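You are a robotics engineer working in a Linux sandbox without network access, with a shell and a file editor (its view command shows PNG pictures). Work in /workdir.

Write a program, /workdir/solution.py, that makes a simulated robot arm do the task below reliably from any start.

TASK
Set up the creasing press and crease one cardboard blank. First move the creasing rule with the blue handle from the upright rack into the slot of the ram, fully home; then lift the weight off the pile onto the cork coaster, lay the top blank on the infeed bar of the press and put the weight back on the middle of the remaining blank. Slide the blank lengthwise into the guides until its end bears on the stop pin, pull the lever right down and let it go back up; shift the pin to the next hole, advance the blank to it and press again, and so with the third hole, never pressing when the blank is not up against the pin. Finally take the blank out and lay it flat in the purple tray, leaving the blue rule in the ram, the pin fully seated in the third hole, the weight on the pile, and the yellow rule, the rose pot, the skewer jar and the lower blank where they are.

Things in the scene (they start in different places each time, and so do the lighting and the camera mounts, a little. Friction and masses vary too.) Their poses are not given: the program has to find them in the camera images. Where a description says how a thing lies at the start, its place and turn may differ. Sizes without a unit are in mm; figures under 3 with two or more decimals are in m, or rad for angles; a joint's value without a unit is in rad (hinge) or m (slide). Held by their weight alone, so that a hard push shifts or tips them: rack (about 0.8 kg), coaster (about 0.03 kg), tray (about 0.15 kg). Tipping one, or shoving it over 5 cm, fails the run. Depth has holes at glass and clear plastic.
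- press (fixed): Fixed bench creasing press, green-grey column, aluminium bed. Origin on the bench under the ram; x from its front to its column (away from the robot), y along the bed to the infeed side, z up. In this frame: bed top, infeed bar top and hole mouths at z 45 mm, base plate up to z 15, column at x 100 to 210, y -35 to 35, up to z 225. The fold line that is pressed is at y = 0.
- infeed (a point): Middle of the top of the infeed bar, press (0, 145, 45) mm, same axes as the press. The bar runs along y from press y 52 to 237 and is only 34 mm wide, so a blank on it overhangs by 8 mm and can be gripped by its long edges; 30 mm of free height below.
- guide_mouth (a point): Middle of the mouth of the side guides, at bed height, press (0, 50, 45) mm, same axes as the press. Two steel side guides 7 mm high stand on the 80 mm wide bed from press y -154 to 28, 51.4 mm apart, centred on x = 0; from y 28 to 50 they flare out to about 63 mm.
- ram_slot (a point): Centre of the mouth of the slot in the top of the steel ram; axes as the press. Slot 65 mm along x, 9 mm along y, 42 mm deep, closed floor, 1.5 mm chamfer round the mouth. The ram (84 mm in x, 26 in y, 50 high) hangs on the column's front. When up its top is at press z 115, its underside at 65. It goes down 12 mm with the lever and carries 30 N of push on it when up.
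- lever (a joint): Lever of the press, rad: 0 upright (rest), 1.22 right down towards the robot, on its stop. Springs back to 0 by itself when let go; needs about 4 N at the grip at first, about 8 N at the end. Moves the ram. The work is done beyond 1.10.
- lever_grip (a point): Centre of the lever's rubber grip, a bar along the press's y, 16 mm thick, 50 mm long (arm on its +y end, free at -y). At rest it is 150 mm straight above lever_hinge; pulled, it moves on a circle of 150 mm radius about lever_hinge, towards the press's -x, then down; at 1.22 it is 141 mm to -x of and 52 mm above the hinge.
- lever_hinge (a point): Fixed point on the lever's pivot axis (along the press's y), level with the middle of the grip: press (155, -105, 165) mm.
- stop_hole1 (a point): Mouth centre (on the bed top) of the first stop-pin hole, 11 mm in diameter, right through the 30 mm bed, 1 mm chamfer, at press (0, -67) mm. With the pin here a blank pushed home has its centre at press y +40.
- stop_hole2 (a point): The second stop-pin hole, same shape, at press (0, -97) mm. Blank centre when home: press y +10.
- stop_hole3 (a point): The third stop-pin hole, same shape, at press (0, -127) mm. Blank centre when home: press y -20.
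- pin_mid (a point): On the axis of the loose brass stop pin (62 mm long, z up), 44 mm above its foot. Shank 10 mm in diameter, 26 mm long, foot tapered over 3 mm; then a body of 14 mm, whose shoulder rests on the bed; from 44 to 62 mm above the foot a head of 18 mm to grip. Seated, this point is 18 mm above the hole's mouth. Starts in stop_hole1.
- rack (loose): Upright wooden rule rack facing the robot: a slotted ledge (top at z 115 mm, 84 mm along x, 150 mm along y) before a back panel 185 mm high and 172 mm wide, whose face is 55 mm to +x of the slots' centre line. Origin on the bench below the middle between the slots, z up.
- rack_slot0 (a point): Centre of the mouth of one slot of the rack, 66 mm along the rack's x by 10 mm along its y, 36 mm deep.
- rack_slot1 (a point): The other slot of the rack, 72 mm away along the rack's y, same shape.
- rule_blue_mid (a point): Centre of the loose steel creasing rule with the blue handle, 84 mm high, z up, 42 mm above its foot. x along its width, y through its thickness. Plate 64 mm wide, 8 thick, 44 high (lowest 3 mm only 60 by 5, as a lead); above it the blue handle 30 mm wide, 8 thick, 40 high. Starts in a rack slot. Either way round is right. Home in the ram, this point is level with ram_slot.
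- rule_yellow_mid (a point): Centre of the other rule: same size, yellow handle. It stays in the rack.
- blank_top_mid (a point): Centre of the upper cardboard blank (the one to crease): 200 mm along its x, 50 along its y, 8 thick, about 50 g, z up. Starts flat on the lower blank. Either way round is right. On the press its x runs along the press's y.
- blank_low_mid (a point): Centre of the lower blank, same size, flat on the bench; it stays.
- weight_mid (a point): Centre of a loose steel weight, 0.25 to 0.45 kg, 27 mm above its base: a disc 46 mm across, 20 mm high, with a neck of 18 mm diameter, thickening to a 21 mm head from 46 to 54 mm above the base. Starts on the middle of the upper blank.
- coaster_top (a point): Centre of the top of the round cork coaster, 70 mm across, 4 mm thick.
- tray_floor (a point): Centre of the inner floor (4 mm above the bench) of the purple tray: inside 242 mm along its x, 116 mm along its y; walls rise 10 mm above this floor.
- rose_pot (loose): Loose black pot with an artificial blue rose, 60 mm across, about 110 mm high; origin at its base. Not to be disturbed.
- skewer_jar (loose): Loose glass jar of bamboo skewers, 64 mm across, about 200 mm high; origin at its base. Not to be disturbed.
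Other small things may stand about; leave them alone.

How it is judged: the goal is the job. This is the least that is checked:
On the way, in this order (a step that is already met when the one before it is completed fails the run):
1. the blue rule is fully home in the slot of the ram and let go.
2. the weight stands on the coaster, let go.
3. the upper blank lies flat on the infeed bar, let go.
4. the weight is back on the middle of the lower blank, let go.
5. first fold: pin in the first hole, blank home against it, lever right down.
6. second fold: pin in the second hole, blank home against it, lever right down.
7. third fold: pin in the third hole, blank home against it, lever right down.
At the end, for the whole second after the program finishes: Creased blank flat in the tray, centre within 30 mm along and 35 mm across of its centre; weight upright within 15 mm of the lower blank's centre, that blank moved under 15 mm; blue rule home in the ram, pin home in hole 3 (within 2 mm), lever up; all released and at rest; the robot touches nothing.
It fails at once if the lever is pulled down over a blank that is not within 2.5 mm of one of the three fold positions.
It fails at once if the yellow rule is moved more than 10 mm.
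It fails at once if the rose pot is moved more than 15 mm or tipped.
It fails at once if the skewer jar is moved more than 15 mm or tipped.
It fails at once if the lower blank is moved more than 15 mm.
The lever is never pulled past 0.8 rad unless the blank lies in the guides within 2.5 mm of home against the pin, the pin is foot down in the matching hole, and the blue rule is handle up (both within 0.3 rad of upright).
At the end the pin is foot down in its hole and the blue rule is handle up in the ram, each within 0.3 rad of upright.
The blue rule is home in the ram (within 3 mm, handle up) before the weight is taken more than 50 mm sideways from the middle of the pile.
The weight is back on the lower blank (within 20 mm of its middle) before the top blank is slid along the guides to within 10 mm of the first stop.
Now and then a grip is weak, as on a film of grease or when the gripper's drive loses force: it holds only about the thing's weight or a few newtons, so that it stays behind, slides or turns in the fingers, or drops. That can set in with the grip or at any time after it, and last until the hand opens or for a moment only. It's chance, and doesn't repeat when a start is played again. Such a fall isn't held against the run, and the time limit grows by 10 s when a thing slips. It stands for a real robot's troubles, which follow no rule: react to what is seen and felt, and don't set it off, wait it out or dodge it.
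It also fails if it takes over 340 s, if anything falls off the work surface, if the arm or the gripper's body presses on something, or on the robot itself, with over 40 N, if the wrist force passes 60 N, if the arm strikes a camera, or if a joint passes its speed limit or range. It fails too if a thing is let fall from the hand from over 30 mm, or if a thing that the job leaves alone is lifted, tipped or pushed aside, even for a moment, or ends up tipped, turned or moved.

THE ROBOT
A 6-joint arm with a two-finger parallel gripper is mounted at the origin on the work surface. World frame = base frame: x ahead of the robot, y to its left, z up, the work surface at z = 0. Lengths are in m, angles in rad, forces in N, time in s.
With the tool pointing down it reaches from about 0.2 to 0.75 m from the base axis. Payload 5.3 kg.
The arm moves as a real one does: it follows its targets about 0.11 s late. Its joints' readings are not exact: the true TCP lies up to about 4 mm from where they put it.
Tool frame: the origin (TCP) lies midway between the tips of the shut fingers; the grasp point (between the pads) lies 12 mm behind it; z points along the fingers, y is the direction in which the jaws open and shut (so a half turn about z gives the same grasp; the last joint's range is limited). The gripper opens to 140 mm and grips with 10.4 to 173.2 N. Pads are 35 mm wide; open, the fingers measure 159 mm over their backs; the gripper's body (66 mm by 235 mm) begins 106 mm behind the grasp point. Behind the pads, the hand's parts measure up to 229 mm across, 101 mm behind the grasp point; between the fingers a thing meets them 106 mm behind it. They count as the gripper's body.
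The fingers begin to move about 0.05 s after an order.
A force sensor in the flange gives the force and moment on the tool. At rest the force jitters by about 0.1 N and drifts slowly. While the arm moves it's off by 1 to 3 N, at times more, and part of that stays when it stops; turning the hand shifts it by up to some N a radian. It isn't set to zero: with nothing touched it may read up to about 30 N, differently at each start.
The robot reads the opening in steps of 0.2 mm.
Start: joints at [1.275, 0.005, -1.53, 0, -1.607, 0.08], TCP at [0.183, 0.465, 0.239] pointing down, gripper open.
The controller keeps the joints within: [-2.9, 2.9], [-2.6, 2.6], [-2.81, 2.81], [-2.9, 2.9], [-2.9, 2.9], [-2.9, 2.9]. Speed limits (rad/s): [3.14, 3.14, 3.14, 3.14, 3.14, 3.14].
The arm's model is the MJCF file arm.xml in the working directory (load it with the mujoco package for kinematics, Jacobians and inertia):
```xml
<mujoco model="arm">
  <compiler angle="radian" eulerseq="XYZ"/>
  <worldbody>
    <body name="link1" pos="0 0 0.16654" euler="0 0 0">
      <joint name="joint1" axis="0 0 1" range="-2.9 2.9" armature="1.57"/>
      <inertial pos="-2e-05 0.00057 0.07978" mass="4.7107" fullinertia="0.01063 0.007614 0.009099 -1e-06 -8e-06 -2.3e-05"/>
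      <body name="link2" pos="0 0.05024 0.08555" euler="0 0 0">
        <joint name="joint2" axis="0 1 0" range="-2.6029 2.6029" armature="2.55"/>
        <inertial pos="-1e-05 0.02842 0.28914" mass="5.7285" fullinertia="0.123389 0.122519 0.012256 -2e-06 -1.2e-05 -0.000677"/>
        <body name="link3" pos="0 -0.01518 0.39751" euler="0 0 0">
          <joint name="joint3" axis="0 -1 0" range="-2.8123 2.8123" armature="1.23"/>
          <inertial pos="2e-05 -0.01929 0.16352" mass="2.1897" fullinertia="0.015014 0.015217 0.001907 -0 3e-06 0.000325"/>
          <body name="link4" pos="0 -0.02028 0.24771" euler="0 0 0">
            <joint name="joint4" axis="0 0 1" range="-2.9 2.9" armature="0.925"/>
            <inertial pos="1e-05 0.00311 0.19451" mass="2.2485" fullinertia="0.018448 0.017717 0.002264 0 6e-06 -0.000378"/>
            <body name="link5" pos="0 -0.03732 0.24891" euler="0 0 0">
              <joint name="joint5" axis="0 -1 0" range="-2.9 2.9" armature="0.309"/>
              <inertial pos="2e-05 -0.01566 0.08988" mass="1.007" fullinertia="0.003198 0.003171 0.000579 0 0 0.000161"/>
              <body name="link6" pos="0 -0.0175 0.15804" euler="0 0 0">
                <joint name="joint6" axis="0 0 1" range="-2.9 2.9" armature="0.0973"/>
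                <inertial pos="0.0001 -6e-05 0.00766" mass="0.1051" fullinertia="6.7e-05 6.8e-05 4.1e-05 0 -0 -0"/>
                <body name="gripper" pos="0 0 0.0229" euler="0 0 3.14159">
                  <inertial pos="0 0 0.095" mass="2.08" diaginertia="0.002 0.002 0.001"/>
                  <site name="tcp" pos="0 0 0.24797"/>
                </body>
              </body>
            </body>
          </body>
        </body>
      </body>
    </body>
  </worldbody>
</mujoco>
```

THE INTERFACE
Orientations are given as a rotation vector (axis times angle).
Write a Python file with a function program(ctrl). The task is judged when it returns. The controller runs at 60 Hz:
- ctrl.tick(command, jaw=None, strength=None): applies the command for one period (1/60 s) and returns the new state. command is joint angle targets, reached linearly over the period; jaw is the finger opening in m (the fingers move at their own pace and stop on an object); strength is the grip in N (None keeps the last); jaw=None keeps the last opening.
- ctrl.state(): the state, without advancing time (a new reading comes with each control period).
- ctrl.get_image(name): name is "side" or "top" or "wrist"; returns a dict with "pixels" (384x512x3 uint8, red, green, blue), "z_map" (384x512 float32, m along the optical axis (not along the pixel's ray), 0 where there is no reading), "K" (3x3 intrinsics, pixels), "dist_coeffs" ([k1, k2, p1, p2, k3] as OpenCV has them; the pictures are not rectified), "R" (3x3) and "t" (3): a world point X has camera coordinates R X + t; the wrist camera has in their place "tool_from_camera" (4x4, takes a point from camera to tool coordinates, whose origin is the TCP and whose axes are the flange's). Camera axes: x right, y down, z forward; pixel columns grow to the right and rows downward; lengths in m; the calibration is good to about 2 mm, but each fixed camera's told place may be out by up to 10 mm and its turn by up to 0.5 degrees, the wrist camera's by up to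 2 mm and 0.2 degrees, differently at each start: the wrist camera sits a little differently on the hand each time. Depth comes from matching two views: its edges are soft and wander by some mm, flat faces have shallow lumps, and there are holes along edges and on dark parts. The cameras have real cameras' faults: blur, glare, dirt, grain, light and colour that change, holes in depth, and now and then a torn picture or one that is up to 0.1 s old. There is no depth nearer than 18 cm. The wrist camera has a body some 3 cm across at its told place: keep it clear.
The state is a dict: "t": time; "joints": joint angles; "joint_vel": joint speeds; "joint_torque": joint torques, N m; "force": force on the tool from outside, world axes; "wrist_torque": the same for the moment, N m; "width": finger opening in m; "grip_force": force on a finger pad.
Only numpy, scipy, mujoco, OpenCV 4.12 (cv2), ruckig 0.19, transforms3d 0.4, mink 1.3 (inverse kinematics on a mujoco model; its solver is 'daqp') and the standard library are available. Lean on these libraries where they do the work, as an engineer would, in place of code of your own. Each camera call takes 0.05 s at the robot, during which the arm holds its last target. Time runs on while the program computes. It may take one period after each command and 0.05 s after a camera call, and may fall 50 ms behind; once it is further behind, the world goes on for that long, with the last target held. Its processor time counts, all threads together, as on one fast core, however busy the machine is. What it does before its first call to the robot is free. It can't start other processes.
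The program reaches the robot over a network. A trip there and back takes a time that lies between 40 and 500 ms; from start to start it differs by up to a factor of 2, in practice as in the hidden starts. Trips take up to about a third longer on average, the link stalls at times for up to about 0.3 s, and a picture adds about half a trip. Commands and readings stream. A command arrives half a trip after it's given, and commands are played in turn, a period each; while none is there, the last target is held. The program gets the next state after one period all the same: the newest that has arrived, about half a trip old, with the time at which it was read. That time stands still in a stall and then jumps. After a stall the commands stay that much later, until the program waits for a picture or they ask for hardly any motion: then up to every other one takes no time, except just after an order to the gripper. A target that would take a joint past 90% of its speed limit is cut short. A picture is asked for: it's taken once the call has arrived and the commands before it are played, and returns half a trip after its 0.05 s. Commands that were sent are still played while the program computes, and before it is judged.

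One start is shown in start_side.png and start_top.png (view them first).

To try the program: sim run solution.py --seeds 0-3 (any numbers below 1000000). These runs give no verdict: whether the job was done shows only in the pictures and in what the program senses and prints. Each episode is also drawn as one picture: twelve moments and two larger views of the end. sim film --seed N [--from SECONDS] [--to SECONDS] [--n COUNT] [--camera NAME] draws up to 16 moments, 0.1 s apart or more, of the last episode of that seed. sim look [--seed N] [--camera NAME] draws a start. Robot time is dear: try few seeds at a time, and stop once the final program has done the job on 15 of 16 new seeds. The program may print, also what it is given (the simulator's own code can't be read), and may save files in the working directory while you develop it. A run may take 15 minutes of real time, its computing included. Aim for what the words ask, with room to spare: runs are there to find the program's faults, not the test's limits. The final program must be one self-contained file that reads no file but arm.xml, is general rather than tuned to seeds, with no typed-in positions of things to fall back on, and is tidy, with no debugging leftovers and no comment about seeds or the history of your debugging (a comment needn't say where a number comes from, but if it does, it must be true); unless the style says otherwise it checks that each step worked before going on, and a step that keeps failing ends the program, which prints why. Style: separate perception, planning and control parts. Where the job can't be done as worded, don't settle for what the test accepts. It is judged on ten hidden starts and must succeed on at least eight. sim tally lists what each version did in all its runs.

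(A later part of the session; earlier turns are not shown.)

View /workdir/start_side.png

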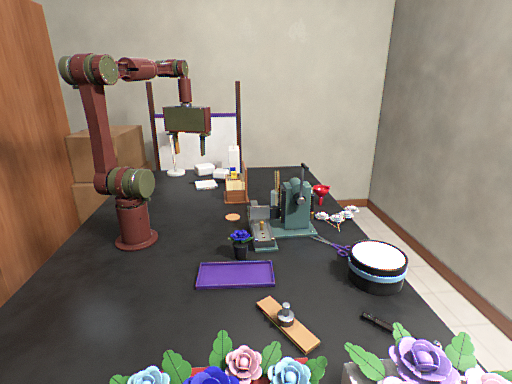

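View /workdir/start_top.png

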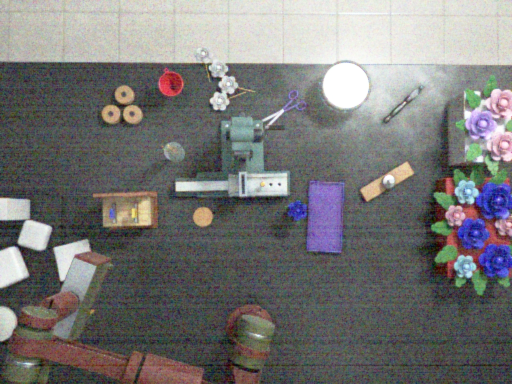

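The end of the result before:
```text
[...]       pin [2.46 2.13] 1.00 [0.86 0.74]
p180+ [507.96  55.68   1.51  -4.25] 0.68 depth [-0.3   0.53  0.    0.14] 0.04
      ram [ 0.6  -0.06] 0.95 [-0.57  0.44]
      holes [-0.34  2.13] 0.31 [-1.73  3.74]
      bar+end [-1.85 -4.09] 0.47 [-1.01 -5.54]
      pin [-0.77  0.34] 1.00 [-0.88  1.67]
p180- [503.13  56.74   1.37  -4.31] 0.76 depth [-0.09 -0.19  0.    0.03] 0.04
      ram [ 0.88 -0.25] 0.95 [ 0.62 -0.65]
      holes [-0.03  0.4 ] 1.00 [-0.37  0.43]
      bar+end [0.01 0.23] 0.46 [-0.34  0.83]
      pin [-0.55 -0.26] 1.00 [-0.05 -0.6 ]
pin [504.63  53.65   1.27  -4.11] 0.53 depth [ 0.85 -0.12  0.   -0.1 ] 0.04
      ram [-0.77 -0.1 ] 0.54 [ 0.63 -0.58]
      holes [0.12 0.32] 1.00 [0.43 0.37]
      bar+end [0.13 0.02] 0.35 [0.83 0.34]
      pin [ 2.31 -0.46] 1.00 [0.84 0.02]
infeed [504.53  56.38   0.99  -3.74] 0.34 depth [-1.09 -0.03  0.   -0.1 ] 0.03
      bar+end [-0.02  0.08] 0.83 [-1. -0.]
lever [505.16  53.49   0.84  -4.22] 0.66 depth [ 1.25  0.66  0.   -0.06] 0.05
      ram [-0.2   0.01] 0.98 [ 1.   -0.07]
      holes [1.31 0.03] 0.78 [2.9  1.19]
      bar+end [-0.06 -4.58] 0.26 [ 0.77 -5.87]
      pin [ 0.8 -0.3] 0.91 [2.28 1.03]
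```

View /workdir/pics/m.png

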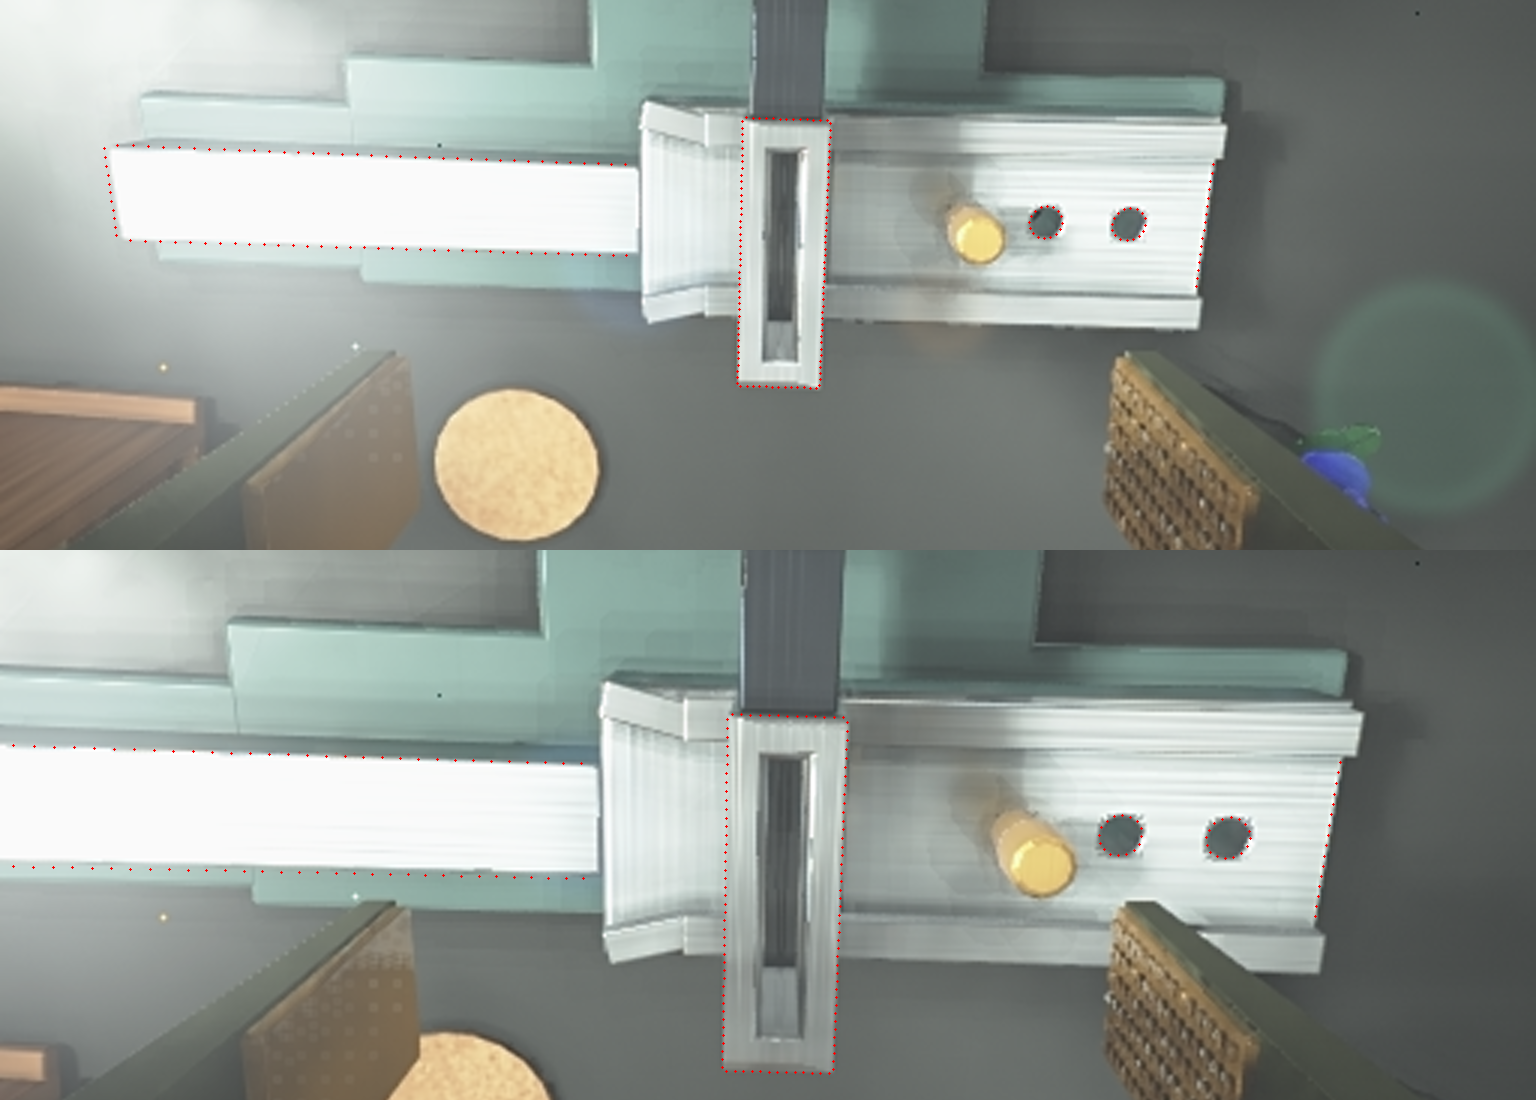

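```bash
cd /workdir; cat >> dev/a_head.py <<'E'

def tilt_of(frame):
    """Angle between a frame's z axis and the vertical, up or down."""
    return np.arccos(min(1.0, abs(frame[2, 2])))


class Box:
    def __init__(self, x0, x1, y0, y1, z0, z1):
        self.low, self.high = np.array([x0, y0, z0], float), np.array([x1, y1, z1], float)

    def excess(self, points):
        return np.maximum(self.low - points, points - self.high)

    def distance(self, points):
        """Signed distance from the surface, negative inside."""
        excess = self.excess(points)
        return np.linalg.norm(np.maximum(excess, 0), axis=-1) + np.minimum(excess.max(-1), 0)

    def surface(self, spacing, on_faces=1):
        """Points on the faces or, with on_faces=2, on the edges only."""
        axes = [np.linspace(a, b, int(np.ceil((b - a) / spacing)) + 1)
                for a, b in zip(self.low, self.high)]
        parts = []
        for fixed in itertools.combinations(range(3), on_faces):
            ranges = [axis[[0, -1]] if i in fixed else axis for i, axis in enumerate(axes)]
            parts.append(np.stack(np.meshgrid(*ranges), -1).reshape(-1, 3))
        return np.vstack(parts)


class Cylinder(Box):
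    def __init__(self, radius, z0, z1):
        super().__init__(-radius, radius, -radius, radius, z0, z1)
        self.radius = radius

    def excess(self, points):
        radial = np.linalg.norm(points[..., :2], axis=-1) - self.radius
        return np.stack([radial, super().excess(points)[..., 2]], -1)

    def surface(self, spacing, on_faces=1):
        points = super().surface(spacing, on_faces)
        radial = np.linalg.norm(points[:, :2], axis=1, keepdims=True)
        points[:, :2] *= self.radius / np.maximum(radial, self.radius)
        return points


def surface_of(solids, spacing, on_faces=1):
    return np.vstack([solid.surface(spacing, on_faces) for solid in solids])


def distance_to(solids, points):
    return np.min([solid.distance(points) for solid in solids], axis=0)


@dataclass
class Grasp:
    tool: np.ndarray        # the tool's pose in the thing's frame
    width: float            # mm
    cost: float = 0.0


@dataclass(eq=False)
class Thing:
    """Something the robot moves. Its frame is at the middle of its foot, z up."""
    name: str
    solids: list
    outline: np.ndarray     # edges seen from above when it is upright
    symmetry: int           # number of turns about z that are tried as equivalent
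    strength: float         # N
    grasps: list


RULE = Thing(
    "blue rule",
    [Box(-32, 32, -4, 4, 0, 44), Box(-15, 15, -4, 4, 44, 84)],
    rectangle(15, 4, 84, 1.5), 2, 40.0,
    [Grasp(shift(z=49) @ DOWN, 8)])
WEIGHT = Thing(
    "weight",
    [Cylinder(23, 0, 20), Cylinder(9, 20, 46), Cylinder(10.5, 46, 54)],
    np.vstack([circle(23, 20), circle(10.5, 54)]), 12, 60.0,
    [Grasp(shift(z=24) @ DOWN, 21)])
BLANK = Thing(
    "top blank",
    [Box(-100, 100, -25, 25, 0, 8)],
    rectangle(100, 25, 8), 2, 25.0,
    [Grasp(shift(x, 0, 2) @ DOWN, 50, abs(x) / 15) for x in range(-75, 76, 15)])
PIN = Thing(
    "stop pin",
    [Cylinder(5, 0, 26), Cylinder(7, 26, 44), Cylinder(9, 44, 62)],
    circle(9, 62), 12, 30.0,
    [Grasp(shift(z=38) @ DOWN, 18)])

BED_Z = 45
HOLE_Y = (-67, -97, -127)
PIN_SHANK = 26
PIN_RADIUS = 7
RAM_TOP = 115
RAM_SLOT_DEPTH = 42
INFEED_Y = 145
LEVER_HINGE = (155, -105, 165)
LEVER_LENGTH = 150
LEVER_STOP = 1.22
PRESS = [
    Box(-52, 52, -172, 168, 0, 15), Box(-33, 33, 168, 245, 0, 15),          # base plate
    Box(52, 242, -77, 77, 0, 15),
    Box(-40, 40, -154, 52, 15, 45), Box(-17, 17, 52, 237, 15, 45),          # bed, infeed bar
    Box(-38, -25.7, -154, 52, 45, 52), Box(25.7, 38, -154, 52, 45, 52),     # guides
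    Box(-42, 85, -13, 13, 65, 115),                                         # ram
    Box(80, 210, -36, 36, 15, 225), Box(210, 238, -12, 12, 15, 162),        # column
    Box(130, 180, -86, 53, 140, 190), Box(146, 164, -82, -68, 165, 323)]    # hub, lever arm
LEVER_GRIP = [Box(147, 163, -130, -80, 307, 323)]
PRESS_OUTLINE = np.vstack([
    rectangle(42, 13, RAM_TOP, 2), edge((-24, -154), (24, -154), BED_Z),
    edge((16.5, 55), (16.5, 235), BED_Z, 5), edge((-16.5, 235), (-16.5, 55), BED_Z, 5),
    *(circle(6, BED_Z, y, hole=True, count=16) for y in HOLE_Y[1:])])

RACK = [Box(-45, 55, -77, 77, 0, 115), Box(55, 68, -86, 86, 0, 185),
        Box(-65, 85, -86, 86, 0, 12)]
RACK_SLOT_Y = 36
RACK_SLOT_FLOOR = 79
RACK_OUTLINE = np.vstack([edge((30, 75), (-42, 75), 115), edge((-42, 75), (-42, -75), 115),
                          edge((-42, -75), (30, -75), 115)])
COASTER = [Cylinder(35, 0, 4)]
COASTER_OUTLINE = circle(35, 4, count=48)
TRAY = [Box(-124, 124, -61, 61, 0, 4),
        Box(-124, -121, -61, 61, 4, 14), Box(121, 124, -61, 61, 4, 14),
        Box(-124, 124, -61, -58, 4, 14), Box(-124, 124, 58, 61, 4, 14)]
TRAY_OUTLINE = rectangle(124.5, 61.5, 14, 5)
JAR = [Cylinder(42, 0, 205)]
ROBOT_BASE = [Cylinder(115, 0, 350)]


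def hand_solids(opening):
    """The fingers, and the rest of the hand and wrist, in the tool frame."""
    half = opening / 2
    fingers = [Box(-17.5, 17.5, half, half + 10, -70, 0),
               Box(-17.5, 17.5, -half - 10, -half, -70, 0)]
    body = [Box(-18, 18, -half - 20, half + 20, -110, -70),
            Box(-25, 25, -half - 45, half + 45, -118, -110),
            Box(-33, 33, -118, 118, -240, -118),
            Box(33, 103, -16, 28, -235, -187),
            Cylinder(50, -340, -240), Cylinder(95, -480, -360)]
    return fingers, body

E
cat > dev/b_percep.py <<'E'

# =============================================================================
# Perception
# =============================================================================

def back_project(image, depth, camera):
    """The world point of every pixel; camera is the camera's pose."""
    rows, cols = depth.shape
    grid = np.dstack(np.meshgrid(np.arange(cols), np.arange(rows))).astype(np.float32)
    rays = cv2.undistortPoints(grid.reshape(-1, 1, 2), image["K"], image["dist_coeffs"])
    points = np.dstack([rays.reshape(rows, cols, 2) * depth[..., None], depth])
    return points @ camera[:3, :3].T + camera[:3, 3]


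def fit_bench(points, tolerances):
    """Coefficients (a, b, c) of the bench plane z = a x + b y + c."""
    near = points[abs(points[:, 2]) < 3 * tolerances[0] * MM]
    if len(near) < 100:
        raise StepFailed("the camera does not see the bench")
    design = np.c_[near[:, :2], np.ones(len(near))]
    plane = np.array([0.0, 0.0, np.percentile(near[:, 2], 30)])
    for tolerance in tolerances:
        on = abs(near[:, 2] - design @ plane) < tolerance * MM
        plane = np.linalg.lstsq(design[on], near[on, 2], rcond=None)[0]
    return plane


class Overview:
    """A height and colour map of the bench from the top camera, for rough poses."""

    CELL = 4 * MM
    ORIGIN = np.array([0.15, -0.8])
    SHAPE = (190, 400)

    def __init__(self, images):
        depths = np.stack([image["z_map"] for image in images])
        depth = depths.sum(0) / np.maximum((depths > 0).sum(0), 1)
        camera = np.eye(4)
        camera[:3] = np.c_[images[0]["R"], images[0]["t"]]
        cloud = back_project(images[0], depth, np.linalg.inv(camera))
        cells = np.rint((cloud[..., :2] - self.ORIGIN) / self.CELL).astype(int)
        keep = (depth > 0) & (cells >= 0).all(-1) & (cells < self.SHAPE).all(-1)
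        points, cells = cloud[keep], cells[keep]
        plane = fit_bench(points, (10, 6, 5))
        height = (points[:, 2] - points[:, :2] @ plane[:2] - plane[2]) / MM
        colour = np.median([image["pixels"] for image in images], axis=0)[keep]
        grey = np.median(colour[abs(height) < 5], axis=0)
        colour *= grey.mean() / grey

        order = np.argsort(height)
        grid = np.full(self.SHAPE + (4,), np.nan, np.float32)
        grid[tuple(cells[order].T)] = np.c_[height, colour][order]
        self.unseen = np.isnan(grid[..., 0])
        nearest = ndimage.distance_transform_edt(
            self.unseen, return_distances=False, return_indices=True)
        self.height, self.red, self.green, self.blue = np.moveaxis(grid[tuple(nearest)], -1, 0)
        self.xy = self.ORIGIN + self.CELL * np.moveaxis(np.indices(self.SHAPE), 0, -1)
        self.vacant = np.linalg.norm(self.xy, axis=-1) < 0.85

    def _band(self, low, high):
        return (self.height > low) & (self.height < high)

    def _grid(self, size):
        cells = int(size * MM / self.CELL)
        return np.mgrid[-cells:cells + 1, -cells:cells + 1] * self.CELL / MM

    @staticmethod
    def _mean(layer, mask):
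        return cv2.filter2D(layer.astype(np.float32), -1, (mask / mask.sum()).astype(np.float32),
                            borderType=cv2.BORDER_CONSTANT)

    def _peak(self, score):
        score = np.where(self.vacant, score, -np.inf)
        cell = np.unravel_index(score.argmax(), self.SHAPE)
        return score[cell], (*self.xy[cell], 0.0)

    def _match(self, name, terms, degrees, size, least):
        """Best pose of a template, given as (weight, layer, region) terms."""
        gx, gy = self._grid(size)
        results = []
        for yaw in np.radians(degrees):
            x, y = np.cos(yaw) * gx + np.sin(yaw) * gy, np.cos(yaw) * gy - np.sin(yaw) * gx

            def box(x0, x1, y0, y1):
                return (x >= x0) & (x <= x1) & (y >= y0) & (y <= y1)

            score = sum(weight * self._mean(layer, mask) for weight, layer, mask in terms(box))
            results.append((*self._peak(score), yaw))
        score, position, yaw = max(results)
        if score < least:
            raise StepFailed(f"the top camera does not show the {name}")
        return pose(position, yaw)

    def _claim(self, frame, solids, margin):
        """Mark the cells of something found, so that they are not taken for anything else."""
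        points = to_local(frame, np.dstack([self.xy, np.zeros(self.SHAPE)]))
        for solid in solids:
            points[..., 2] = solid.high[2]
            self.vacant &= ((solid.distance(points) > margin)
                            | (self.height > solid.high[2] + 25))
        return frame

    def press(self):
        bed, ram, column = self._band(33, 60), self._band(80, 130), self._band(170, 280)
        frame = self._match("press", lambda box: [
            (1.0, bed, box(-40, 40, -154, -16) | box(-40, 40, 16, 50)),
            (1.0, bed, box(-17, 17, 52, 237)),
            (0.5, ram, box(-42, 85, -13, 13)),
            (0.5, column, box(92, 210, -35, 35))], np.arange(-45, 46, 3), 250, 1.8)
        blurred = [Box(70, 220, -45, 45, 0, 330), Box(135, 180, -135, 0, 0, 330),
                   Box(-10, 10, -80, -55, 0, 81)]
        return self._claim(frame, PRESS + blurred, 14)

    def rack(self):
        ledge, panel = self._band(95, 170), self._band(150, 200)
        frame = self._match("rack", lambda box: [
            (1.0, ledge, box(-42, 42, -75, 75)),
            (-1.0, ledge, box(-60, 42, -93, 93) & ~box(-44, 44, -77, 77)),
            (0.5, panel, box(54, 66, -86, 86))], np.arange(-76, 77, 4), 130, 0.8)
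        return self._claim(frame, RACK + [Box(-42, 55, -75, 75, 0, 165)], 16)

    def pile(self):
        card = self._band(9, 26) * (1 + np.clip((self.red - self.blue) / 25, 0, 1)) / 2
        weight, bench = self._band(26, 80), self._band(-20, 8)
        frame = self._match("pile", lambda box: [
            (1.0, card, box(-100, 100, -25, 25) & ~box(-25, 25, -25, 25)),
            (0.3, weight, box(-15, 15, -15, 15)),
            (0.7, bench, box(-112, 112, -37, 37) & ~box(-102, 102, -27, 27))],
            np.arange(-90, 90, 4), 125, 1.2)
        return self._claim(frame, [Box(-100, 100, -25, 25, 0, 16), Cylinder(23, 0, 70)], 12)

    def tray(self):
        purple = np.minimum((self.red - self.green) / 10, (self.blue - self.green) / 25)
        purple = np.clip(purple, 0, 1) * self._band(-10, 25)
        frame = self._match("tray", lambda box: [
            (1.0, purple, box(-124, 124, -61, 61)),
            (-1.0, purple, box(-140, 140, -77, 77) & ~box(-126, 126, -63, 63))],
            np.arange(-90, 90, 4), 165, 0.3)
        return self._claim(frame, TRAY, 12)

    def coasters(self):
        """Flat discs that are warmer in colour than their surroundings, likeliest first."""
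        gx, gy = self._grid(50)
        radius, angle = np.hypot(gx, gy), np.arctan2(gy, gx)
        warmth = 1.2 * self.red - self.blue + 2 * np.clip(self.height, -5, 8)
        contrasts = []
        for direction in np.arange(6) * np.pi / 3:
            sector = np.cos(angle - direction) > 0.8
            contrasts.append(self._mean(warmth, sector & (radius > 20) & (radius < 32))
                             - self._mean(warmth, sector & (radius > 38) & (radius < 47)))
        score = np.sort(contrasts, axis=0)[:3].mean(0)
        score[abs(self._mean(self.height, radius < 30)) > 10] = -np.inf
        found = []
        for _ in range(4):
            position = self._peak(score)[1]
            score[np.linalg.norm(self.xy - position[:2], axis=-1) < 0.05] = -np.inf
            found.append(pose(position))
        return found

    def jar(self):
        """The glass jar: a patch without depth, or as high as its skewers, on bare bench."""
        radius = np.hypot(*self._grid(70))
        glass = (self.unseen | (self.height > 135)) & self.vacant
        score = (self._mean(glass, radius < 30)
                 + 0.5 * self._mean(self._band(-15, 20) & ~self.unseen, abs(radius - 60) < 8))
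        x, y, _ = self._peak(score)[1]
        skewers = self.vacant & (self.height > 135) & (
            np.linalg.norm(self.xy - (x, y), axis=-1) < 0.05)
        if skewers.any():
            x, y = (self.xy[skewers].mean(0) + (x, y)) / 2
        return pose((x, y, 0.0))

    def clutter(self):
        """Top points of whatever else stands on the bench."""
        far = np.linalg.norm(self.xy, axis=-1) >= 0.85
        raised = ndimage.binary_opening((self.vacant | far) & (self.height > 9), np.ones((2, 2)))
        return np.c_[self.xy[raised], self.height[raised] * MM]


class View:
    """What the wrist camera sees from one place, with heights in mm above the bench."""

    def __init__(self, images, tool, mount_error):
        self.tool = tool
        self.camera = tool @ shift(*mount_error) @ images[0]["tool_from_camera"]
        self.intrinsics, self.distortion = images[0]["K"], images[0]["dist_coeffs"]
        self.rgb = np.median([image["pixels"] for image in images], axis=0).astype(np.float32)
        depth = np.median([image["z_map"] for image in images], axis=0).astype(np.float32)
        self.depth = cv2.medianBlur(depth, 3)
        self.valid = self.depth > 0
        self.cloud = back_project(images[0], self.depth, self.camera)
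        self.bench = fit_bench(self.cloud[self.valid][::13], (4, 2.5, 2, 2))
        height = (self.cloud[..., 2] - self.bench_z(self.cloud)) / MM
        self.height = np.where(self.valid, height, -99).astype(np.float32)

    def bench_z(self, points):
        return points[..., :2] @ self.bench[:2] + self.bench[2]

    def project(self, points):
        pixels, _ = cv2.projectPoints(to_local(self.camera, points), np.zeros(3), np.zeros(3),
                                      self.intrinsics, self.distortion)
        return pixels[:, 0].astype(np.float32)

    def within(self, frame, solid):
        """Points (x, y in the frame, height above the bench) inside a solid, and their colours."""
        points = to_local(frame, self.cloud[self.valid])
        points[:, 2] = self.height[self.valid]
        inside = (solid.excess(points) < 0).all(-1)
        return points[inside], self.rgb[self.valid][inside]

    def fit_outline(self, guess, outline, level=0.0, reach=20, swing=0.08, step=4.0):
        """Fit the edges of level faces, first to steps in depth and then to steps in colour.

        The model stands `level` mm above the bench, within `reach` mm and `swing` rad of
        the guess. Returns its pose and the share of the outline that is seen there.
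        """
        frame = pose((*guess[:2, 3], self.bench_z(guess[:3, 3]) + level * MM), yaw_of(guess))
        face = (outline[:, 2] + level).astype(np.float32)

        def depth_step(inner, outer):
            inner, outer = (cv2.remap(self.height, pixels, None, cv2.INTER_NEAREST,
                                      borderValue=999) for pixels in (inner, outer))
            return (abs(inner - face) < step) & (outer < face - step)

        def colour_step(inner, outer):
            inner, outer = (cv2.remap(self.rgb, pixels, None, cv2.INTER_LINEAR)
                            for pixels in (inner, outer))
            contrast = np.linalg.norm(inner - outer, axis=-1)
            return contrast / (contrast.max(0) + 15)

        # Where the camera sees the side below an edge, depth crosses the threshold on that side.
        facing = ((to_local(frame, self.camera[:3, 3])[:2] - outline[:, :2])
                  * outline[:, 3:]).sum(1) > 0
        lowered = outline - np.outer(facing, [0, 0, step, 0, 0])
        frame, _ = self._search(frame, lowered, depth_step, 2.5, reach, reach + 1, swing)
        frame, _ = self._search(frame, lowered, depth_step, 1.2, 2.5, 13, swing / 3)
        _, seen = self._search(frame, lowered, depth_step, 2.2, 0, 1, 0)
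        if seen.sum() >= 8:
            swing = min(swing, 1.2 / np.linalg.norm(outline[:, :2], axis=1).max())
            sharp, _ = self._search(frame, outline[seen], colour_step, 0.7, 1.2, 13, swing)
            frame = pose((frame[:3, 3] + sharp[:3, 3]) / 2, yaw_of(frame + sharp))
        return frame, seen.mean()

    def _search(self, frame, outline, score, gap, reach, count, swing):
        """Try a grid of shifts and turns, scoring pixel pairs that straddle the outline."""
        offsets = np.linspace(-reach, reach, count)
        turns = np.linspace(-swing, swing, 7 if swing else 1)
        trials = np.array(list(itertools.product(offsets, offsets, turns)), np.float32)
        points = outline[:, :3]
        pixels = self.project(to_world(frame, points))

        def flow(motion):
            return self.project(to_world(frame, points + motion)) - pixels

        jacobian = [flow([1, 0, 0]), flow([0, 1, 0]), 100 * flow(np.cross([0, 0, 0.01], points))]
        outward = flow(gap * np.c_[outline[:, 3:], np.zeros(len(outline))])
        moved = pixels + np.tensordot(trials, np.stack(jacobian), 1)
        scores = score(moved - outward, moved + outward)
        total = scores.mean(1)
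        x, y, yaw = trials[total >= total.max() - 0.03 * np.ptp(total)].mean(0)
        return frame @ shift(x, y) @ turn("z", yaw), scores[total.argmax()]

    def top_height(self, frame, solid):
        """Median height of the points inside a solid; nan if there are hardly any."""
        points, _ = self.within(frame, solid)
        return np.median(points[:, 2]) if len(points) >= 15 else np.nan


def blue_rule_slot(view, rack):
    """The floor of the rack slot whose rule has the bluer handle."""
    def blueness(slot):
        _, colours = view.within(slot, Box(-18, 18, -9, 9, 150, 170))
        if len(colours) < 15:
            return 0.0
        red, green, blue = np.median(colours, axis=0)
        return blue - (red + green) / 2

    slots = [rack @ shift(0, y, RACK_SLOT_FLOOR) for y in (-RACK_SLOT_Y, RACK_SLOT_Y)]
    values = [blueness(slot) for slot in slots]
    if np.ptp(values) < 15:
        raise StepFailed("the blue rule cannot be told from the yellow one")
    return slots[np.argmax(values)], slots[np.argmin(values)]


def blank_front(view, press):
    """Press y of the blank's leading end where it has come out behind the ram, or nan."""
    points, _ = view.within(press, Box(-21, 21, -150, -25, BED_Z - 4, BED_Z + 12))
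    points = points[abs(points[:, 0]) > 12]
    points = points[np.argsort(points[:, 1])]
    raised = points[:, 2] > BED_Z + 4
    if raised.sum() < 40:
        return np.nan
    return points[np.cumsum(np.r_[0, np.where(raised, 1, -1)])[:-1].argmin(), 1]


def solve_mount(tools, sightings):
    """The camera's sideways mounting error and a landmark's true pose, from a turning wrist."""
    design = np.vstack([np.c_[np.eye(2), -tool[:2, :2]] for tool in tools])
    seen = np.concatenate([frame[:2, 3] for frame in sightings])
    solution = np.linalg.lstsq(design, seen, rcond=None)[0]
    if abs(design @ solution - seen).max() > 1.2 * MM:
        raise StepFailed("the views of the press disagree")
    mean = np.mean(sightings, axis=0)
    return solution[2:] / MM, pose((*solution[:2], mean[2, 3]), yaw_of(mean))

E
cat > dev/c_plan.py <<'E'

# =============================================================================
# Planning
# =============================================================================

def split_orientation(tool):
    """A tool orientation as its lean (a level rotation vector) and its yaw from the radial."""
    axis = np.cross([0, 0, -1], tool[:3, 2])
    lean = axis / max(np.linalg.norm(axis), 1e-9) * np.arccos(np.clip(-tool[2, 2], -1, 1))
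    upright = Rotation.from_rotvec(-lean).as_matrix() @ tool[:3, :3]
    return lean, wrap(yaw_of(upright) - np.arctan2(tool[1, 3], tool[0, 3]))


def raised(tool, height):
    return shift(z=height) @ tool


def straight(start, end):
    """Tool poses along a straight line."""
    swing = Rotation.from_matrix(end[:3, :3] @ start[:3, :3].T).as_rotvec()
    travel = end[:3, 3] - start[:3, 3]
    count = 3 + int(np.linalg.norm(travel) / 0.02 + np.linalg.norm(swing) / 0.1)
    share = np.linspace(0, 1, count)[:, None]
    poses = np.tile(start, (count, 1, 1))
    poses[:, :3, :3] = Rotation.from_rotvec(share * swing).as_matrix() @ start[:3, :3]
    poses[:, :3, 3] += share * travel
    return poses


def lever_tool(press, angle):
    """The tool pose that has the lever's grip between the pads.

    The hand leans towards the robot, so that the far pad faces along the grip's
    path over the whole stroke.
    """
    grip = press @ shift(*LEVER_HINGE) @ turn("y", -angle) @ shift(0, -3, LEVER_LENGTH)
    lean = 0.35 + 0.3 * angle
    return grip @ turn("y", angle - lean) @ turn("z", -np.pi / 2) @ DOWN @ shift(z=22)


class Kinematics:
    JOINT_RANGE = np.array([2.9, 2.6, 2.81, 2.9, 2.9, 2.9]) - 0.08
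    JOINT_SPEED = 2.0       # rad/s
    ACCELERATION = 1.5      # m/s^2, in bends

    def __init__(self):
        self.configuration = mink.Configuration(mujoco.MjModel.from_xml_path("arm.xml"))
        self.task = mink.FrameTask("tcp", "site", position_cost=1.0, orientation_cost=0.3)

    def forward(self, joints):
        self.configuration.update(joints)
        return self.configuration.get_transform_frame_to_world("tcp", "site").as_matrix()

    def inverse(self, tool, near=None):
        """Joints for a tool pose; None if it is out of range or close to a singularity."""
        if near is None:
            near = [np.arctan2(tool[1, 3], tool[0, 3]), 0.1, -1.7, 0.0, -1.3,
                    -split_orientation(tool)[1]]
        self.configuration.update(np.array(near))
        self.task.set_target(mink.SE3.from_matrix(tool))
        for _ in range(20):
            change = mink.solve_ik(self.configuration, [self.task], 1.0, "daqp",
                                   damping=1e-6, limits=[])
            size = abs(change).max()
            self.configuration.integrate_inplace(change, 0.5 / max(size, 0.5))
            if size < 2e-3:
                joints = self.configuration.q.copy()
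                usable = (abs(joints) < self.JOINT_RANGE).all() and max(joints[[2, 4]]) < -0.25
                return joints if usable else None
        return None

    def trajectory(self, joints, poses, speed):
        """Joint targets, one a period, that lead from `joints` through the poses."""
        path = [joints]
        for tool in poses[1:]:
            path.append(self.inverse(tool, path[-1]))
            if path[-1] is None:
                raise StepFailed("the path leaves the arm's range")
        points = poses[:, :3, 3]
        bend = np.linalg.norm(np.diff(points, 2, axis=0), axis=1)
        spans = np.max([np.linalg.norm(np.diff(points, axis=0), axis=1) / speed,
                        abs(np.diff(path, axis=0)).max(1) / self.JOINT_SPEED,
                        np.sqrt(np.r_[bend, 0] / self.ACCELERATION)], axis=0)
        spans = ndimage.gaussian_filter1d(spans, 1.5, mode="nearest") + 1e-5
        cruise = np.r_[0, np.cumsum(spans)]

        request, profile = ruckig.InputParameter(1), ruckig.Trajectory(1)
        request.current_position, request.target_position = [0.0], [cruise[-1]]
        request.max_velocity, request.max_acceleration, request.max_jerk = [1.0], [3.0], [20.0]
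        ruckig.Ruckig(1).calculate(request, profile)
        times = np.minimum(np.arange(DT, profile.duration + DT, DT), profile.duration)
        return CubicSpline(cruise, path)([profile.at_time(t)[0][0] for t in times])


class Scene:
    """What stands on the bench, and the height maps that the hand has to stay above."""

    CELL = 3 * MM
    ORIGIN = np.array([-0.2, -0.85])
    SHAPE = (390, 567)

    def __init__(self):
        self.poses, self.solids = {}, {}
        self._tops, self._maps = {}, {}
        self.put("robot", np.eye(4), ROBOT_BASE)

    def put(self, name, frame, solids):
        self.poses[name], self.solids[name] = frame, solids
        self.put_points(name, to_world(frame, surface_of(solids, 2)))

    def put_points(self, name, points):
        self._tops[name] = self.cells(points), points[:, 2].astype(np.float32)
        self._maps = {}

    def remove(self, name):
        for table in (self.solids, self._tops):
            table.pop(name, None)
        self._maps = {}

    def cells(self, points):
        index = ((points[..., :2] - self.ORIGIN) / self.CELL + 0.5).astype(int)
        return np.ravel_multi_index((index[..., 0], index[..., 1]), self.SHAPE, mode="clip")

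    def heights(self, points, margin, ignore=None):
        """The greatest height (m) within `margin` mm of each point."""
        if (margin, ignore) not in self._maps:
            grid = np.full(self.SHAPE, -np.inf, np.float32)
            for name, (cells, tops) in self._tops.items():
                if name != ignore:
                    np.maximum.at(grid.ravel(), cells, tops)
            size = 2 * round(margin * MM / self.CELL) + 1
            disc = cv2.getStructuringElement(cv2.MORPH_ELLIPSE, (size, size))
            self._maps[margin, ignore] = cv2.dilate(np.maximum(grid, -4 * MM), disc).ravel()
        return self._maps[margin, ignore][self.cells(points)]


class Planner:
    """Chooses grasps and free paths for the hand and its load."""

    MARGIN = 18             # mm kept free sideways while travelling
    HEADROOM = 16           # mm kept free below
    SAMPLES = 41

    def __init__(self, scene, kinematics):
        self.scene, self.kinematics = scene, kinematics

    def _shortfall(self, tools, points, margin, ignore=None):
        """By how much (mm) each tool pose must rise for points fixed to it to be clear."""
        world = points * MM @ np.swapaxes(tools[..., :3, :3], -1, -2) + tools[..., None, :3, 3]
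        return (self.scene.heights(world, margin, ignore) - world[..., 2]).max(-1) / MM

    @staticmethod
    def _hand_points(opening, leaning):
        """Edge points of the fingers and of the body; an upright hand needs only the lowest."""
        def edges(solid):
            points = solid.surface(12, on_faces=2)
            return points if leaning else points[points[:, 2] == solid.high[2]]

        return [np.unique(np.vstack([edges(solid) for solid in solids]), axis=0)
                for solids in hand_solids(opening)]

    def pose_cost(self, tool, opening, joints):
        """Low for a pose that has room around the hand and needs little turning."""
        solution = self.kinematics.inverse(tool)
        if solution is None:
            return np.inf
        fingers, body = self._hand_points(opening, tilt_of(tool) > 0.1)
        for margin, cost in ((self.MARGIN, 0.0), (12, 1.5), (6, 4.0), (3, 8.0), (0, 14.0)):
            if (self._shortfall(tool, fingers, min(margin, 6)) < 1
                    and self._shortfall(tool, body, margin) < -margin):
                return cost + 0.2 * abs(solution[5] - joints[5]) + 0.1 * abs(solution[5])
        return np.inf

    def best_pose(self, frames, grasp, opening, joints):
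        """The best tool pose for one grasp on any of some equivalent frames, and its cost."""
        options = [frame @ grasp for frame in frames]
        costs = [self.pose_cost(tool, opening, joints) for tool in options]
        return options[np.argmin(costs)], min(costs)

    def choose_grasp(self, thing, starts, goals, slack, joints):
        """A grasp that has room both where the thing is and where it goes, and its tool pose."""
        best, choice = np.inf, None
        for grasp in sorted(thing.grasps, key=lambda option: option.cost):
            if grasp.cost >= best:
                break
            tool, cost = self.best_pose(starts, grasp.tool, grasp.width + slack, joints)
            if cost + grasp.cost < best:
                cost += self.best_pose(goals, grasp.tool, grasp.width + slack, joints)[1]
            if cost + grasp.cost < best:
                best, choice = cost + grasp.cost, (grasp, tool)
        if choice is None:
            raise StepFailed(f"there is no room to grip the {thing.name}")
        return choice

    def clear_above(self, tool, opening):
        """The pose itself or, if the hand has no room there, the lowest clear one above."""
        points = np.vstack(self._hand_points(opening, False))
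        return raised(tool, max(0, self._shortfall(tool, points, self.MARGIN) + self.HEADROOM))

    def route(self, start, goal, opening, load=None):
        """Legs (up, across, down) from one tool pose to another.

        The way across is the cheapest of a family of curves that bow towards the robot.
        A load (points in the tool frame) is kept low, and over bare bench where possible.
        """
        hand = np.vstack(self._hand_points(opening, max(tilt_of(start), tilt_of(goal)) > 0.1))
        direct = np.linalg.norm(goal[:3, 3] - start[:3, 3])
        best, route = np.inf, None
        for poses in self._curves(start, goal):
            steps = np.linalg.norm(np.diff(poses[:, :2, 3], axis=0), axis=1)
            if steps.sum() >= best:
                continue
            z = poses[:, 2, 3]
            floor = z + (self._shortfall(poses, hand, self.MARGIN) + self.HEADROOM) * MM
            risk = 0.0
            if load is None:
                floor = np.maximum(floor, z)
            else:
                under = z + self._shortfall(poses, load, self.MARGIN, "lever grip") * MM
                floor = np.maximum(floor, under + (self.HEADROOM + 4) * MM)
                risk = 25 * (under[1:] - under.min()) @ steps
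            floor[[0, -1]] = np.maximum(floor, z)[[0, -1]]
            along = np.r_[0, np.cumsum(steps + 2 * MM)]
            ramps = (floor - 0.9 * abs(along[:, None] - along)).max(1)
            ramps = ndimage.maximum_filter1d(ramps, 5, mode="nearest")
            poses[:, 2, 3] = ndimage.convolve1d(ramps, np.array([1, 2, 3, 2, 1]) / 9,
                                                mode="nearest")
            points = np.vstack([start[:3, 3], poses[:, :3, 3], goal[:3, 3]])
            cost = np.linalg.norm(np.diff(points, axis=0), axis=1).sum() + risk
            if cost < best and all(self.kinematics.inverse(tool) is not None
                                   for tool in poses[::10]):
                best, route = cost, poses
                if best < 1.2 * direct + 0.06:
                    break
        if route is None:
            raise StepFailed("there is no free path for the hand")
        return [straight(start, route[0]), route, straight(route[-1], goal)]

    def _curves(self, start, goal):
        """Bezier curves in radius and bearing, with the hand turning on different stretches."""
        (r0, a0), (r1, a1) = ((np.hypot(*tool[:2, 3]), np.arctan2(tool[1, 3], tool[0, 3]))
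                              for tool in (start, goal))
        (lean0, yaw0), (lean1, yaw1) = split_orientation(start), split_orientation(goal)
        s = np.linspace(0, 1, self.SAMPLES)
        basis = np.c_[(1 - s) ** 3, 3 * s * (1 - s) ** 2, 3 * s ** 2 * (1 - s), s ** 3]
        handles = [(0.0, 0.33), (0.12, 0.25), (0.25, 0.25), (0.12, 0.0), (0.35, 0.0)]
        turnings = [s] + [0.5 - 0.5 * np.cos(np.pi * np.clip((s - begin) / 0.6, 0, 1))
                          for begin in (0.0, 0.2, 0.4)]
        for turning, (in0, on0), (in1, on1) in itertools.product(turnings, handles, handles):
            radius = basis @ [r0, max(r0 - in0, 0.22), max(r1 - in1, 0.22), r1]
            bearing = basis @ [a0, a0 + on0 * (a1 - a0), a1 - on1 * (a1 - a0), a1]
            if radius.min() < min(0.27, r0, r1) - MM:
                continue
            yaw = bearing + yaw0 + turning * (yaw1 - yaw0)
            rotation = (Rotation.from_rotvec(lean0 + np.outer(turning, lean1 - lean0))
                        * Rotation.from_rotvec(np.outer(yaw, [0, 0, 1])))
            poses = np.tile(np.eye(4), (self.SAMPLES, 1, 1))
            poses[:, :3, :3] = rotation.as_matrix() @ DOWN[:3, :3]
            poses[:, :3, 3] = np.c_[radius * np.cos(bearing), radius * np.sin(bearing),
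                                    start[2, 3] + s * (goal[2, 3] - start[2, 3])]
            yield poses

E
cat > dev/d_ctrl.py <<'E'

# =============================================================================
# Control
# =============================================================================

class Dropped(StepFailed):
    """The thing in the hand is no longer there."""


class Arm:
    """Plays motions, works the gripper and feels for contact."""

    BUMP_FORCE = 25.0       # N; more than this in a free move is a collision
    OVERLAP = 12            # periods by which the legs of a route overlap

    def __init__(self, ctrl, kinematics):
        self.ctrl, self.kinematics = ctrl, kinematics
        self.state = ctrl.state()
        self.joints = np.array(self.state["joints"])
        self.opening = self.state["width"] / MM
        self.held_width = None

    @property
    def target(self):
        return self.kinematics.forward(self.joints)

    @property
    def tool(self):
        return self.kinematics.forward(self.state["joints"])

    @property
    def width(self):
        return self.state["width"] / MM

    def _tick(self, joints=None, **gripper):
        if joints is not None:
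            self.joints = joints
        self.state = self.ctrl.tick(self.joints, **gripper)
        return self.state

    def _load_lost(self):
        return self.held_width is not None and self.width < self.held_width - 5

    def average(self, key, periods=8):
        return np.mean([self._tick()[key] for _ in range(periods)], axis=0)

    def _wait_still(self, key, tolerance, arrived, timeout):
        """Wait until a reading has arrived and has stayed put for a moment."""
        reference, since = self.state[key], self.state["t"]
        for _ in range(int(timeout / DT)):
            state = self._tick()
            if np.max(abs(state[key] - reference)) > tolerance or not arrived():
                reference, since = state[key], state["t"]
            elif state["t"] - since > 0.12:
                return

    def settle(self):
        self._wait_still("joints", 5e-4,
                         lambda: abs(self.state["joints"] - self.joints).max() < 6e-3, 1.5)

    def pictures(self, camera, count=3):
        """Some pictures taken at rest, and the tool's pose at the time."""
        self.settle()
        images = [self.ctrl.get_image(camera) for _ in range(count)]
        return images, self.kinematics.forward(self.average("joints", 4))

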